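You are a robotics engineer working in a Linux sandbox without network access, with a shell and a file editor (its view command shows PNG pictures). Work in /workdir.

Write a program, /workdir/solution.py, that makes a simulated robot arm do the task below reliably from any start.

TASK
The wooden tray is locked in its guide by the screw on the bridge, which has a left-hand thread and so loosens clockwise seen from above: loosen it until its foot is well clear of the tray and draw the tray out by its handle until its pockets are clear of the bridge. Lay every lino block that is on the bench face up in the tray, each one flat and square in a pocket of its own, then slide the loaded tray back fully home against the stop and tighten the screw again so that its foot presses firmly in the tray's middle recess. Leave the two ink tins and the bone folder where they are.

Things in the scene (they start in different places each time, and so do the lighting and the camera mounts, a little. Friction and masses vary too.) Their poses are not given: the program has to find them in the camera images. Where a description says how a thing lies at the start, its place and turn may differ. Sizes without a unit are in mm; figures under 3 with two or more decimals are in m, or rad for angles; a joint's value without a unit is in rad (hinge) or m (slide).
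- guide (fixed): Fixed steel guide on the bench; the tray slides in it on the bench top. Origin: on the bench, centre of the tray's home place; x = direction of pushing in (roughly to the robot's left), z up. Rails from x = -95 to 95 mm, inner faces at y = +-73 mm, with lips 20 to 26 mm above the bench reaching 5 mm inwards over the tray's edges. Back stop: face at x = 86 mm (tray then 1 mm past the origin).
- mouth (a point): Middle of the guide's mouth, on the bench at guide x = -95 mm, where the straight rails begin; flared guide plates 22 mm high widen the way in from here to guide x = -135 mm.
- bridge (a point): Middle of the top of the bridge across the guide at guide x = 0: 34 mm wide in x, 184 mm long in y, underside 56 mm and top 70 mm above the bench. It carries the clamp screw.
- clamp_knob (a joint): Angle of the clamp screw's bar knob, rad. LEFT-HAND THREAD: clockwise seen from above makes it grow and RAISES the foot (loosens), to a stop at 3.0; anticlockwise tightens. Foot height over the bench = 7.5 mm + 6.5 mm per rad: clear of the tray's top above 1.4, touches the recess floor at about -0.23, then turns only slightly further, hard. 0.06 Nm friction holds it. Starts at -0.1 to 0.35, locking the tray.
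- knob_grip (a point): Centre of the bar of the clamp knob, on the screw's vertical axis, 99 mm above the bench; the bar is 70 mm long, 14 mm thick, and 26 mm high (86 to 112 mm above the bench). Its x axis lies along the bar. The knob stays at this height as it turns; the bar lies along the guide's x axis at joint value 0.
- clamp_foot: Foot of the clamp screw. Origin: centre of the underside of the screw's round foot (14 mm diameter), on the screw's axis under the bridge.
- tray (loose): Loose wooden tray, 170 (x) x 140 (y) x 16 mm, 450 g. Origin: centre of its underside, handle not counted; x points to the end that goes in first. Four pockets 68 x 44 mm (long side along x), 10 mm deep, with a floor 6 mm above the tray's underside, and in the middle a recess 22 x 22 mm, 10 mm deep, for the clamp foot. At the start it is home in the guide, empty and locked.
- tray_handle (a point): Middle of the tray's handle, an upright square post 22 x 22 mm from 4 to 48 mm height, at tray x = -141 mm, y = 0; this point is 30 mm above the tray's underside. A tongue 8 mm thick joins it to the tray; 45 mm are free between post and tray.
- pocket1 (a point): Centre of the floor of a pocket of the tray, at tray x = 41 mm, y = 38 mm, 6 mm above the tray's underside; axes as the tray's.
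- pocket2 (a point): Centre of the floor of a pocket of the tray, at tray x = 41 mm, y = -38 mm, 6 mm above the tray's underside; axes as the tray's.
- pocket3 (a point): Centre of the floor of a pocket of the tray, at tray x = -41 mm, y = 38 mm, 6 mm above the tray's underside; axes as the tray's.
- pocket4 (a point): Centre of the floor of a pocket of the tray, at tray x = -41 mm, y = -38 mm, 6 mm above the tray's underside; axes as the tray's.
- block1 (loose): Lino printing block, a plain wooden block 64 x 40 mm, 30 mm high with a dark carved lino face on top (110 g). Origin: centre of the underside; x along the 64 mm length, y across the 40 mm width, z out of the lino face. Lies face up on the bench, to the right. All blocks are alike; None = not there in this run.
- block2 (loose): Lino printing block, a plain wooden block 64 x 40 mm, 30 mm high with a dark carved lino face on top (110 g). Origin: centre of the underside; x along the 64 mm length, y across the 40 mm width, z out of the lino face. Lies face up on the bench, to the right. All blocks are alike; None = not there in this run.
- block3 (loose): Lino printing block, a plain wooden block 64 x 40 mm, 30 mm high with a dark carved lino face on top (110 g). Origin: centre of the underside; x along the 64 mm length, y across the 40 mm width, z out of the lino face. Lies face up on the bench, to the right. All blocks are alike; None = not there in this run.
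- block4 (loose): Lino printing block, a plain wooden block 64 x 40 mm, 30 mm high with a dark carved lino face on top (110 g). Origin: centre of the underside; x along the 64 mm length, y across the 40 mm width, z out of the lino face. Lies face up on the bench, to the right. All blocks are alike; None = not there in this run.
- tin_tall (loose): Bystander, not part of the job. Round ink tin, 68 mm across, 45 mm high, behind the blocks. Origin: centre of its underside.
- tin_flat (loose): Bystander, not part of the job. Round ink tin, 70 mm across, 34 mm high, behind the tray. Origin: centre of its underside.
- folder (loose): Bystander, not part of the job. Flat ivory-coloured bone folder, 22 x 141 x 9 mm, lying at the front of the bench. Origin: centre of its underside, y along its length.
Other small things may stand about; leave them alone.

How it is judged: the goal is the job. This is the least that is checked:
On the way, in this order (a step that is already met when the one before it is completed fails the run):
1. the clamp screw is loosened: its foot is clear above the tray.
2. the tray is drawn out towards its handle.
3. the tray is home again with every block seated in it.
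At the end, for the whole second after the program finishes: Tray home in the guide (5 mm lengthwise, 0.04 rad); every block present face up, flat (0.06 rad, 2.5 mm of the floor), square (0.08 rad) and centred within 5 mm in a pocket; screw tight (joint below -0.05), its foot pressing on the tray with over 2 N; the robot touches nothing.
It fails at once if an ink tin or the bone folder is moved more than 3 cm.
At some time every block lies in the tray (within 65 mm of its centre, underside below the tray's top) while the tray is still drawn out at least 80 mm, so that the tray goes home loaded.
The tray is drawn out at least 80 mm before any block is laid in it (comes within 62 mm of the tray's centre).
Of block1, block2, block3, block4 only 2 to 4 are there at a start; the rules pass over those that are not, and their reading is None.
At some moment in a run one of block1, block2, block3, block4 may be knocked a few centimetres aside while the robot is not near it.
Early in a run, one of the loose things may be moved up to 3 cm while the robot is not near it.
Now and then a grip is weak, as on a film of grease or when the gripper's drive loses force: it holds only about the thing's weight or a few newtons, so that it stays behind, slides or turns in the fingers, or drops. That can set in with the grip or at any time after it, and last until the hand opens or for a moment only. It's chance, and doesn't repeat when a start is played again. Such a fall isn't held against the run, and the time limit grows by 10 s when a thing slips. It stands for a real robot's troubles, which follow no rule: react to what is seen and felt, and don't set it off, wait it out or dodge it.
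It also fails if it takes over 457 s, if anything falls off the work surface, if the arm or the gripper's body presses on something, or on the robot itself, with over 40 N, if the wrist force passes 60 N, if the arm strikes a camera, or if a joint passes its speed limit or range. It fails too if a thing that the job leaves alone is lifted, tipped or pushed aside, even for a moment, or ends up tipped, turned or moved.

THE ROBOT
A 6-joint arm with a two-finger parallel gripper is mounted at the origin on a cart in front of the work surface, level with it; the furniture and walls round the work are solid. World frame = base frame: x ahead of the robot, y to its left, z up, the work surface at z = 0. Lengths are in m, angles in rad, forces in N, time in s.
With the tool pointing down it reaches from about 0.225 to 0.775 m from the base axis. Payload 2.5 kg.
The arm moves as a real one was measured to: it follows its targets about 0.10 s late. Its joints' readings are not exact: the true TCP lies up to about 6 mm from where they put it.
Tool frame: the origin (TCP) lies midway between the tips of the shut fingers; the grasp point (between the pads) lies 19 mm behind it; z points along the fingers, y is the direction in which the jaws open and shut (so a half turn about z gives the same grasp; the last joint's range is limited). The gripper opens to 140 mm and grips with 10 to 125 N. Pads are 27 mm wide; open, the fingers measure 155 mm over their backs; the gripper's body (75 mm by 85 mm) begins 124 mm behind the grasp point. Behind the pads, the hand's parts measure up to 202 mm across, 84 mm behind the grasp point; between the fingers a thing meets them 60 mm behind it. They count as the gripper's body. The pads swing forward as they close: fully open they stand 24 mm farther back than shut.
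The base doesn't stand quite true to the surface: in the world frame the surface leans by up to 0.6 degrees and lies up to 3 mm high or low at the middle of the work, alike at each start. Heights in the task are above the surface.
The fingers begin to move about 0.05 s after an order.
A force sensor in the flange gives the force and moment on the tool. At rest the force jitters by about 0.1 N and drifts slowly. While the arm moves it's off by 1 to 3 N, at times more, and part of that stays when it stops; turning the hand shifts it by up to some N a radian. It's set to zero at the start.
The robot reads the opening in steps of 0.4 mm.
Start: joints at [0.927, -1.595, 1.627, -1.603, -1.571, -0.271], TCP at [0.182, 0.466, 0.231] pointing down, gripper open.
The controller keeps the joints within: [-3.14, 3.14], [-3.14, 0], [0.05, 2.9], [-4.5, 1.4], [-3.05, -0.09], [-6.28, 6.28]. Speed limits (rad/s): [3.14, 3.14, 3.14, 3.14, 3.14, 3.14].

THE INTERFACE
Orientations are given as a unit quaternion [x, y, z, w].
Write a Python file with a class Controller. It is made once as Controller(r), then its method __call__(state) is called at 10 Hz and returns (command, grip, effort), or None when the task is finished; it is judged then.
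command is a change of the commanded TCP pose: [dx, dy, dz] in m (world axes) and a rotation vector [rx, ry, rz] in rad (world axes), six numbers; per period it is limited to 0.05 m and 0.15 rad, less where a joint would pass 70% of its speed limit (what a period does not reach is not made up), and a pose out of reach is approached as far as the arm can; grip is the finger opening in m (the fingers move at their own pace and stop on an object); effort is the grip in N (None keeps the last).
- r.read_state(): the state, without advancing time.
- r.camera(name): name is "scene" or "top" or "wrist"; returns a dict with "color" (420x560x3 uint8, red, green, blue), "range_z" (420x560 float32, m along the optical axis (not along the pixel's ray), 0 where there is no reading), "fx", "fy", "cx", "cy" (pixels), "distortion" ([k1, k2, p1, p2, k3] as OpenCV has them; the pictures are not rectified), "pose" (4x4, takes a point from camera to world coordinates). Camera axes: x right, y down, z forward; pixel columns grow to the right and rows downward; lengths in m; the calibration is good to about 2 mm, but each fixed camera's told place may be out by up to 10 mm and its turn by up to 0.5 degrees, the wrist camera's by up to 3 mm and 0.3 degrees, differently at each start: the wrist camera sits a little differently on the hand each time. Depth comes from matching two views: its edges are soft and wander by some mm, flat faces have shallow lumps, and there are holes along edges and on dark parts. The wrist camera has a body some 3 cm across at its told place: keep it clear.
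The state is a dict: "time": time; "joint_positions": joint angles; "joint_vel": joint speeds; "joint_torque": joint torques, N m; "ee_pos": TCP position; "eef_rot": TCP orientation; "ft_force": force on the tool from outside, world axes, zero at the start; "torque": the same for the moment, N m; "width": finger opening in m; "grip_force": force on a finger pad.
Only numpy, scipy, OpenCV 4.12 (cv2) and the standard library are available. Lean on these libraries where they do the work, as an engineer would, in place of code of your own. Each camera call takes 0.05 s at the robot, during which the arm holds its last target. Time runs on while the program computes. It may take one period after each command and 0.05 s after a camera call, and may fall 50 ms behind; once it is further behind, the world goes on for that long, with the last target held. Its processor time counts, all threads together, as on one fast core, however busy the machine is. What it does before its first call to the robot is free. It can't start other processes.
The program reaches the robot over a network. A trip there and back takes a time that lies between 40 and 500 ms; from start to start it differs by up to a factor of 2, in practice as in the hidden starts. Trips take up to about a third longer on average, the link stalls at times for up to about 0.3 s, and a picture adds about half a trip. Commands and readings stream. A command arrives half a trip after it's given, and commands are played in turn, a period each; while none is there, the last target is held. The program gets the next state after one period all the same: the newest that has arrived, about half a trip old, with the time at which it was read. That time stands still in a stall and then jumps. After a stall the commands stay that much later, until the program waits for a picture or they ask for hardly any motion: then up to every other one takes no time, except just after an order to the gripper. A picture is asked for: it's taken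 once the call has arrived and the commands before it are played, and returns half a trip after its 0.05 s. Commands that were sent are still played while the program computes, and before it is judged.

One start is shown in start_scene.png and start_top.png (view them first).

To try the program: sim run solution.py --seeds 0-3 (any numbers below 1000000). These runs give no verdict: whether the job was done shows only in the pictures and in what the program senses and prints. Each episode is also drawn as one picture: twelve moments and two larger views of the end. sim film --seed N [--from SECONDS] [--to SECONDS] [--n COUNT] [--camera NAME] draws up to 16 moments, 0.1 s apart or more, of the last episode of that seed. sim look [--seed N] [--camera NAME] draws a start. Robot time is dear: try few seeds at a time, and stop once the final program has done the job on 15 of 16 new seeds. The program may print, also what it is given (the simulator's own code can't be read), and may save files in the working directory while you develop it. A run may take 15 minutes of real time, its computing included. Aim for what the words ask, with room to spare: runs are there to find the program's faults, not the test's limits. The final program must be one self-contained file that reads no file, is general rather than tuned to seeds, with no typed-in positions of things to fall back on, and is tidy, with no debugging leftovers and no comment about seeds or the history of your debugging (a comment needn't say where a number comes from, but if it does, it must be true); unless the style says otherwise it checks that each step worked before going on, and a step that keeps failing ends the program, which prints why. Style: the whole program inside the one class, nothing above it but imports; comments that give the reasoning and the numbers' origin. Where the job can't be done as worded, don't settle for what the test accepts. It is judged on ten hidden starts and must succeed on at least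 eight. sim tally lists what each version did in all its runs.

View /workdir/start_scene.png

View /workdir/start_top.png

```bash
cd /workdir; ls -la; sim --help; sim run --help; sim look --help; sim film --help; nproc; python3 -V
```

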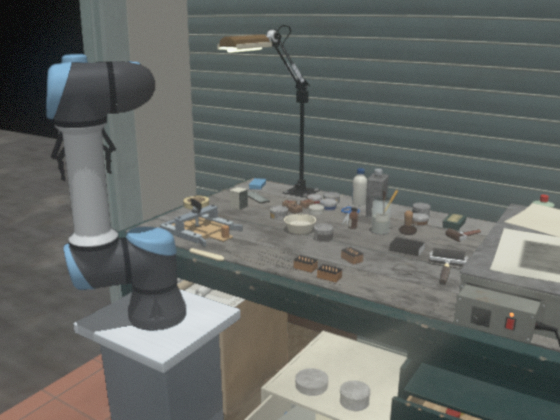

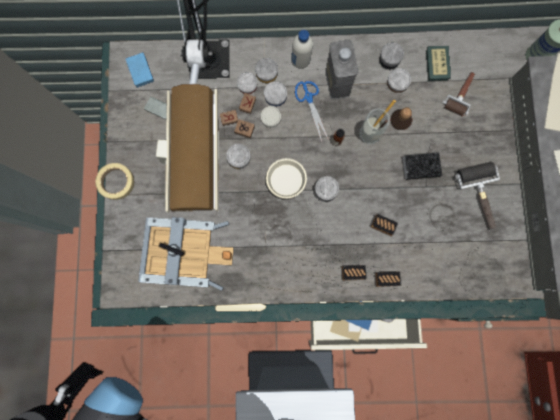

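```text
total 660
drwxr-xr-x  3 agent agent   4096 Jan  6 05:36 .
drwxr-xr-x 23 root  root    4096 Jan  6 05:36 ..
drwxr-xr-x  2 agent agent   4096 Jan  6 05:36 pics
-rw-r--r--  1 agent agent 343978 Jan  1  1970 start_scene.png
-rw-r--r--  1 agent agent 318569 Jan  1  1970 start_top.png
usage: sim [-h] {run,look,film,tally} ...

positional arguments:
  {run,look,film,tally}

options:
  -h, --help            show this help message and exit
usage: sim run [-h] [--seeds SEEDS] [--film] program

positional arguments:
  program

options:
  -h, --help     show this help message and exit
  --seeds SEEDS
  --film
usage: sim look [-h] [--seed SEED] [--camera CAMERA]

options:
  -h, --help       show this help message and exit
  --seed SEED
  --camera CAMERA
usage: sim film [-h] [--seed SEED] [--from START] [--to STOP] [--n N]
                [--camera CAMERA]

options:
  -h, --help       show this help message and exit
  --seed SEED
  --from START
  --to STOP
  --n N
  --camera CAMERA
4
Python 3.13.15
```

```bash
cd /workdir; mkdir -p dev; cat > dev/cap.py <<'E'
import numpy as np, pickle, time, os
class Controller:
    def __init__(s,r): s.r=r
    def __call__(s,st):
        d={n:s.r.camera(n) for n in ('top','scene','wrist')}
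        d['st']=st
        k=len([f for f in os.listdir('/workdir/dev') if f.startswith('cap_')])
        pickle.dump(d,open('/workdir/dev/cap_%d.pkl'%k,'wb'))
        np.set_printoptions(precision=4,suppress=True)
        if k==0:
            print(st)
            for n in ('top','scene','wrist'): print(n,{a:b for a,b in d[n].items() if a not in('color','range_z')})
        return None
E
sim run dev/cap.py --seeds 0-5; ls dev pics; sim tally
```

```text
seed 0: ran (2.86 s)
  peaks (forces smoothed over 0.04 s; joint_speed as a share of its limit): {'wrist_N': 0.05, 'joint_speed': 0.0}
seed 1: ran (3.17 s)
  peaks (forces smoothed over 0.04 s; joint_speed as a share of its limit): {'wrist_N': 0.05, 'joint_speed': 0.0}
seed 2: ran (3.18 s)
  peaks (forces smoothed over 0.04 s; joint_speed as a share of its limit): {'wrist_N': 0.05, 'joint_speed': 0.0}
seed 3: ran (2.93 s)
  peaks (forces smoothed over 0.04 s; joint_speed as a share of its limit): {'wrist_N': 0.05, 'joint_speed': 0.0}
  printed:
    {'time': 0.0, 'joint_positions': array([ 0.9267, -1.5945,  1.6272, -1.6035, -1.5708, -0.2713]), 'joint_vel': array([-0.0015,  0.0013,  0.0001,  0.001 , -0.0005, -0.0013]), 'joint_torque': array([  0.2264, -22.8538, -23.7158,  -2.6403,   0.0145,  -0.0047]), 'ee_pos': array([0.1821, 0.4657, 0.2312]), 'eef_rot': array([ 0.8259,  0.5638,  0.    , -0.    ]), 'ft_force': array([0., 0., 0.]), 'torque': array([-0.0084,  0.0013,  0.0064]), 'grip_force': 0.0, 'width': 0.13986}
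    top {'fx': 479.0015959734984, 'fy': 479.0015959734984, 'cx': 275.48460951250195, 'cy': 207.1829143923885, 'distortion': array([0.0531, 0.    , 0.    , 0.    , 0.    ]), 'pose': array([[-0.0122, -0.9907,  0.1355,  0.4335],
           [-0.9999,  0.0127,  0.0027,  0.0211],
           [-0.0044, -0.1354, -0.9908,  1.4068],
           [ 0.    ,  0.    ,  0.    ,  1.    ]])}
    scene {'fx': 565.8172517675737, 'fy': 565.8172517675737, 'cx': 276.5515239847721, 'cy': 210.0570527005325, 'distortion': array([-0.1136,  0.    ,  0.    ,  0.    ,  0.    ]), 'pose': array([[ 0.5601, -0.2597,  0.7867, -0.8948],
           [-0.8279, -0.2092,  0.5204, -0.9554],
           [ 0.0294, -0.9428, -0.3321,  0.729 ],
           [ 0.    ,  0.    ,  0.    ,  1.    ]])}
    wrist {'fx': 442.9217876689502, 'fy': 442.9217876689502, 'cx': 278.0938264618875, 'cy': 206.95229000686047, 'distortion': array([0.0112, 0.    , 0.    , 0.    , 0.    ]), 'pose': array([[ 0.9309, -0.3571, -0.0762,  0.2085],
           [-0.3652, -0.9101, -0.1959,  0.5307],
           [ 0.0006,  0.2102, -0.9777,  0.4549],
           [ 0.    ,  0.    ,  0.    ,  1.    ]])}
seed 4: ran (3.38 s)
  peaks (forces smoothed over 0.04 s; joint_speed as a share of its limit): {'wrist_N': 0.05, 'joint_speed': 0.0}
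seed 5: ran (3.21 s)
  peaks (forces smoothed over 0.04 s; joint_speed as a share of its limit): {'wrist_N': 0.05, 'joint_speed': 0.0}
6 run
dev:
cap.py
cap_0.pkl
cap_1.pkl
cap_2.pkl
cap_3.pkl
cap_4.pkl
cap_5.pkl

pics:
version 1, dev/cap.py: 6 runs, on seeds 0-5; peak wrist force 0 N, highest fall 0 mm, largest shift of a thing to be left alone 0 mm
The program as it stands hasn't run.
```

```bash
cd /workdir; cat > dev/v.py <<'E'
import numpy as np, pickle, cv2
def ortho(c,x0,x1,y0,y1,res,z):
    xs=np.arange(x1,x0,-res); ys=np.arange(y1,y0,-res)
    X,Y=np.meshgrid(xs,ys,indexing='ij')
    P=np.stack([X,Y,np.full_like(X,z)],-1)
    q=(P-c['pose'][:3,3])@c['pose'][:3,:3]
    a=q[...,0]/q[...,2];b=q[...,1]/q[...,2];k=1+c['distortion'][0]*(a*a+b*b)
    u=(a*k*c['fx']+c['cx']).astype('f4');v=(b*k*c['fy']+c['cy']).astype('f4')
    return cv2.remap(c['color'],u,v,cv2.INTER_CUBIC),u,v
def cloud(c):
    v,u=np.mgrid[:420,:560].astype('f4')
    K=np.array([[c['fx'],0,c['cx']],[0,c['fy'],c['cy']],[0,0,1]])
    n=cv2.undistortPoints(np.stack([u,v],-1).reshape(-1,1,2),K,c['distortion']).reshape(420,560,2)
    z=c['range_z'];p=np.dstack([n*z[...,None],z])
    P=p@c['pose'][:3,:3].T+c['pose'][:3,3];P[z==0]=np.nan
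    return P
def hcol(h,lo=-.01,hi=.11):
    im=cv2.applyColorMap(np.uint8(np.clip(np.nan_to_num((h-lo)/(hi-lo)),0,1)*255),cv2.COLORMAP_TURBO);im[np.isnan(h)]=0;return im
if __name__=='__main__':
    rows=[]
    for k in range(6):
        d=pickle.load(open(f'dev/cap_{k}.pkl','rb'));c=d['top']
        o,u,v=ortho(c,.25,.85,-.55,.6,.0015,.02)
        h=cv2.remap(cloud(c)[...,2].astype('f4'),u,v,cv2.INTER_NEAREST)
        rows.append(np.hstack([o[...,::-1],hcol(h)]))
    cv2.imwrite('dev/a.png',np.vstack(rows[:3]));cv2.imwrite('dev/b.png',np.vstack(rows[3:]))
    c=d['wrist'];cv2.imwrite('dev/c.png',np.hstack([c['color'][...,::-1],hcol(cloud(c)[...,2],-.01,.3)]))
E
python3 dev/v.py
```

View /workdir/dev/a.png

View /workdir/dev/b.png

View /workdir/dev/c.png

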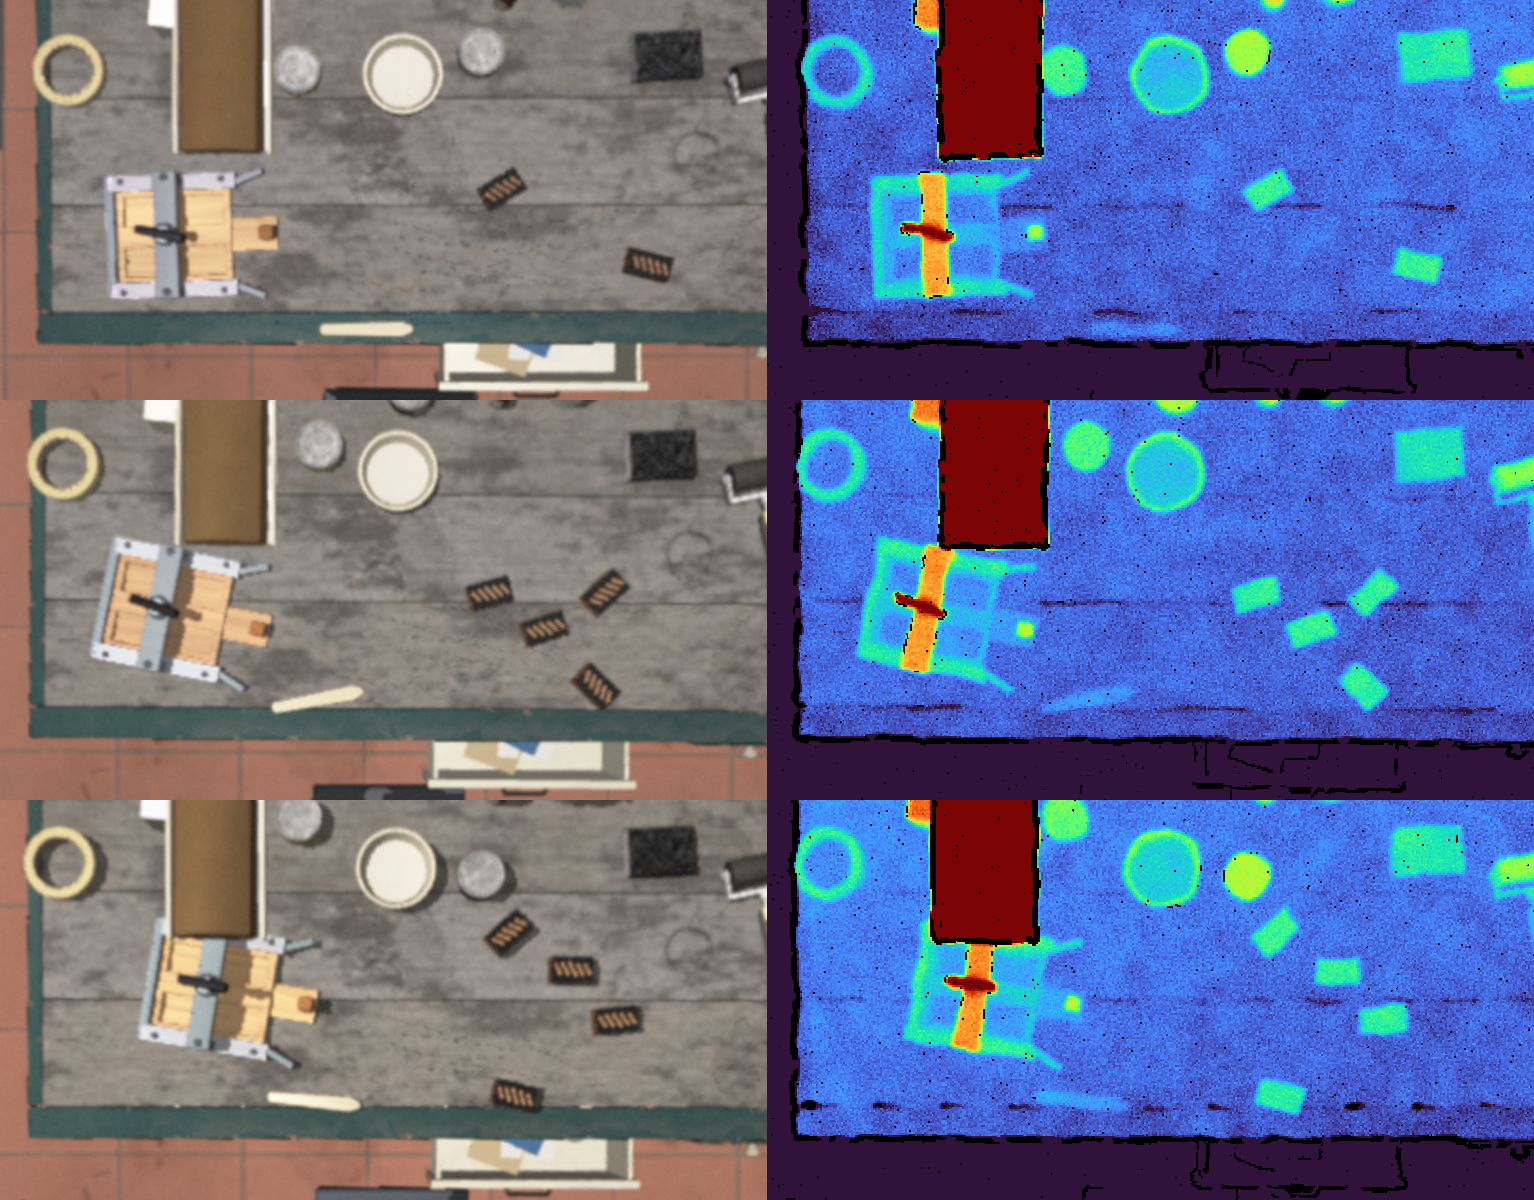

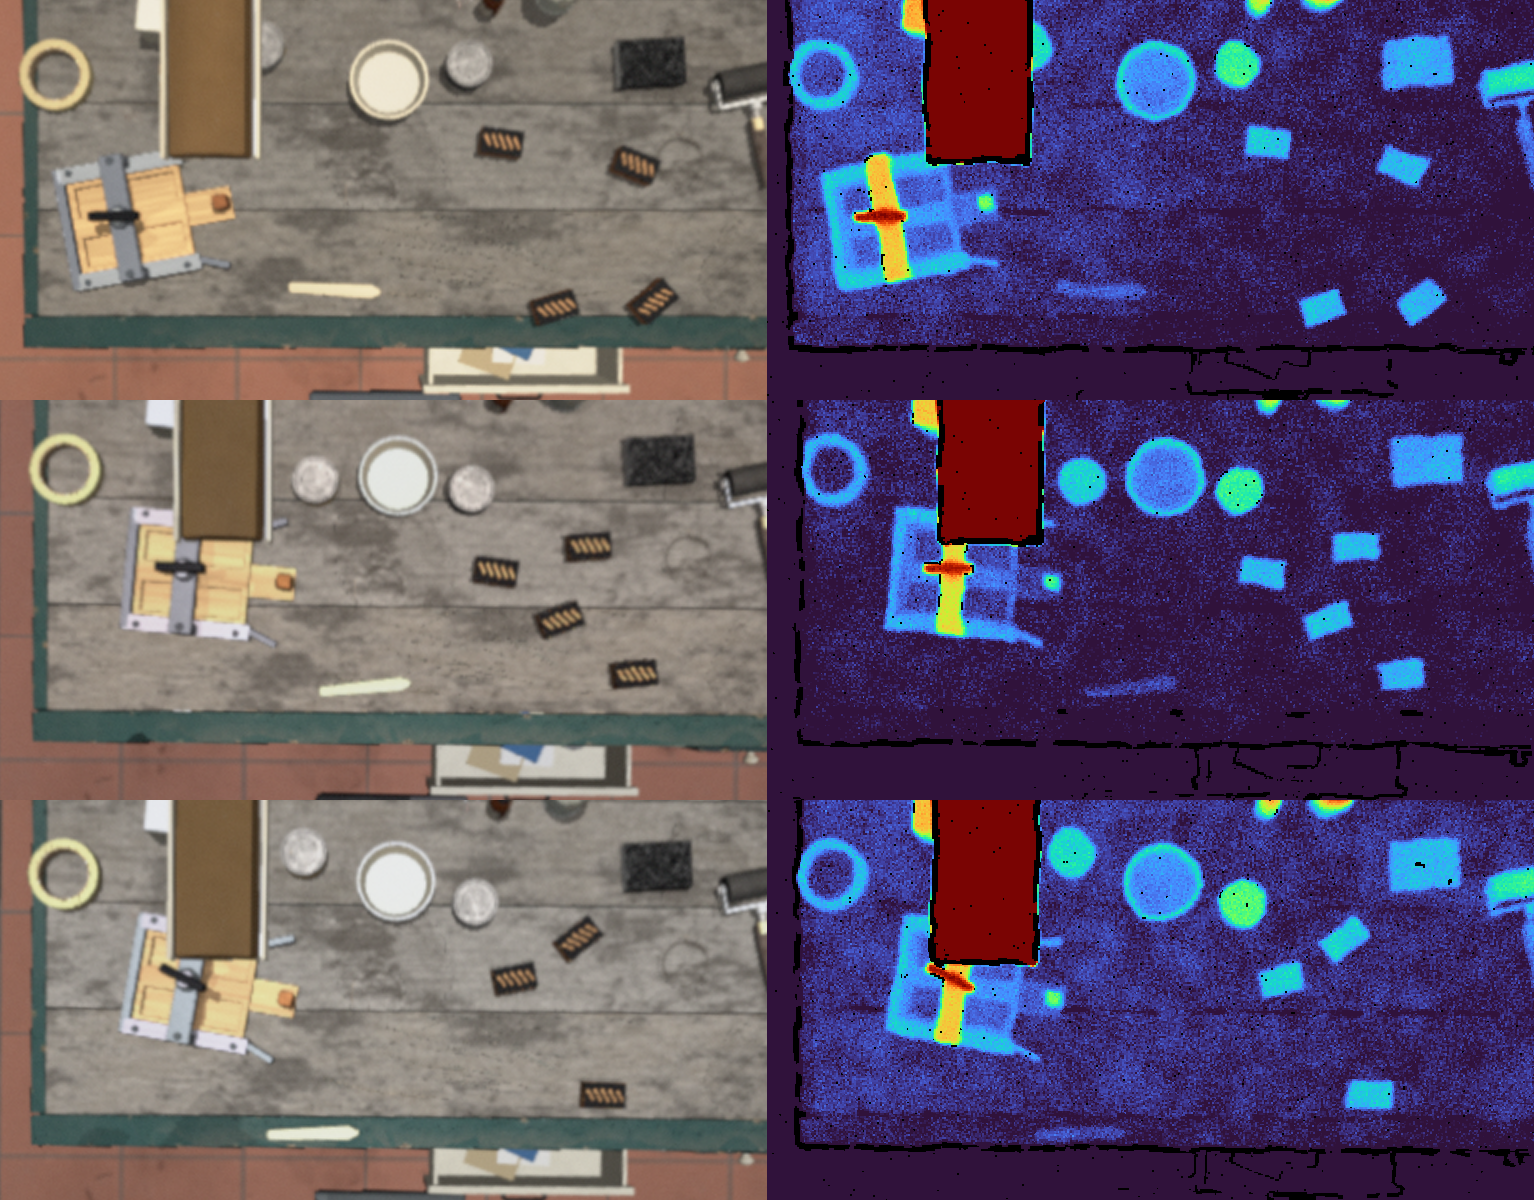

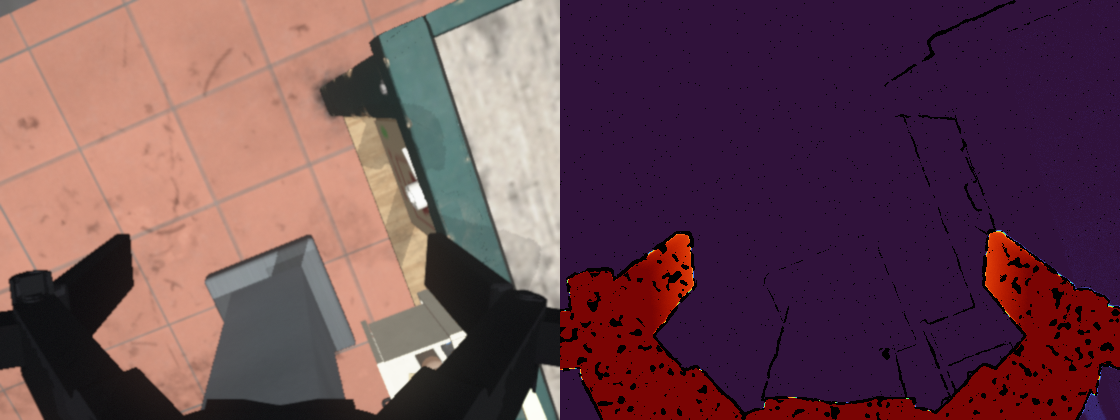

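```bash
cd /workdir; cat > dev/l.py <<'E'
from v import *
from scipy.spatial.transform import Rotation as R
np.set_printoptions(precision=4,suppress=True)
for k in range(6):
    d=pickle.load(open(f'dev/cap_{k}.pkl','rb'))
    for n in('top','scene'):
        P=cloud(d[n]).reshape(-1,3);m=(P[:,2]>.3)&(P[:,0]>.4)&(P[:,0]<.8)&(P[:,1]>0)&(P[:,1]<.35)
        print(k,n,m.sum(),np.percentile(P[m],[1,50,99],axis=0).T.ravel())
    s=d['st'];T=np.eye(4);T[:3,:3]=R.from_quat(s['eef_rot']).as_matrix();T[:3,3]=s['ee_pos']
    print((np.linalg.inv(T)@d['wrist']['pose'])[:3].ravel(),d['wrist']['fx'],d['wrist']['distortion'])
def fk(q,d,a):
    al=[np.pi/2,0,0,np.pi/2,-np.pi/2,0];T=np.diag([-1.,-1,1,1])
    for i in range(6):
        c,s_=np.cos(q[i]),np.sin(q[i]);ca,sa=np.cos(al[i]),np.sin(al[i])
        T=T@np.array([[c,-s_*ca,s_*sa,a[i]*c],[s_,c*ca,-c*sa,a[i]*s_],[0,sa,ca,d[i]],[0,0,0,1]]);print(T[:3,3])
    print(T)
fk(s['joint_positions'],[.1625,0,0,.1333,.0997,.0996],[0,-.425,-.3922,0,0,0])
E
PYTHONPATH=dev python3 dev/l.py
```

```text
Traceback (most recent call last):
  File "/workdir/dev/l.py", line 1, in <module>
    from v import *
  File "/workdir/dev/v.py", line 1, in <module>
    import numpy as np, pickle, cv2
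ModuleNotFoundError: No module named 'cv2'
```

```bash
cd /workdir; python3 dev/l.py
```

```text
0 top 6585 [0.5351 0.6403 0.7903 0.1169 0.1479 0.1942 0.5987 0.6816 0.6985]
0 scene 699 [0.5251 0.6122 0.7923 0.1248 0.1422 0.2272 0.6356 0.6605 0.6846]
[-0.001  -0.9777 -0.2102  0.0702  1.     -0.0011  0.0004  0.0009 -0.0006
 -0.2102  0.9777 -0.2237] 442.9217876689502 [0.0112 0.     0.     0.     0.    ]
1 top 6883 [0.5417 0.644  0.7933 0.1197 0.1515 0.1986 0.595  0.6824 0.6998]
1 scene 732 [0.5282 0.619  0.793  0.1016 0.1187 0.1849 0.6424 0.6675 0.6949]
[-0.001  -0.9777 -0.2102  0.0702  1.     -0.0012  0.0004  0.0009 -0.0006
 -0.2102  0.9777 -0.2237] 442.9217876689502 [0.0112 0.     0.     0.     0.    ]
2 top 6496 [0.5397 0.6424 0.7909 0.1206 0.1524 0.1999 0.6354 0.6853 0.7031]
2 scene 708 [0.5184 0.6161 0.7902 0.1187 0.1362 0.2013 0.6404 0.6644 0.6942]
[-0.001  -0.9777 -0.2102  0.0702  1.     -0.0011  0.0004  0.0009 -0.0006
 -0.2102  0.9777 -0.2237] 442.9217876689502 [0.0112 0.     0.     0.     0.    ]
3 top 7057 [0.5289 0.6333 0.7867 0.1294 0.1608 0.2078 0.6249 0.6737 0.6902]
3 scene 673 [0.5299 0.6167 0.7941 0.1173 0.1333 0.2409 0.6423 0.6664 0.6899]
[-0.001  -0.9777 -0.2102  0.0702  1.     -0.0011  0.0004  0.0009 -0.0006
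 -0.2102  0.9777 -0.2237] 442.9217876689502 [0.0112 0.     0.     0.     0.    ]
4 top 6317 [0.5361 0.64   0.7894 0.1209 0.1522 0.2002 0.5653 0.6702 0.6871]
4 scene 666 [0.5297 0.6156 0.7921 0.1239 0.1395 0.2796 0.6308 0.6562 0.6791]
[-0.0011 -0.9777 -0.2102  0.0702  1.     -0.0012  0.0004  0.0009 -0.0006
 -0.2102  0.9777 -0.2237] 442.9217876689502 [0.0112 0.     0.     0.     0.    ]
5 top 7021 [0.5291 0.6321 0.7884 0.1226 0.1537 0.1996 0.6068 0.6709 0.6876]
5 scene 746 [0.5205 0.6137 0.7937 0.1199 0.1386 0.2303 0.6371 0.6608 0.6855]
[-0.001  -0.9777 -0.2102  0.0702  1.     -0.0011  0.0004  0.0009 -0.0006
 -0.2102  0.9777 -0.2237] 442.9217876689502 [0.0112 0.     0.     0.     0.    ]
[0.     0.     0.1625]
[-0.006  -0.0081  0.5874]
[0.2293 0.3054 0.5746]
[0.1227 0.3854 0.5746]
[0.1826 0.4652 0.5746]
[0.1826 0.4652 0.475 ]
[[ 0.9313 -0.3642 -0.      0.1826]
 [-0.3642 -0.9313 -0.      0.4652]
 [-0.      0.     -1.      0.475 ]
 [ 0.      0.      0.      1.    ]]
```

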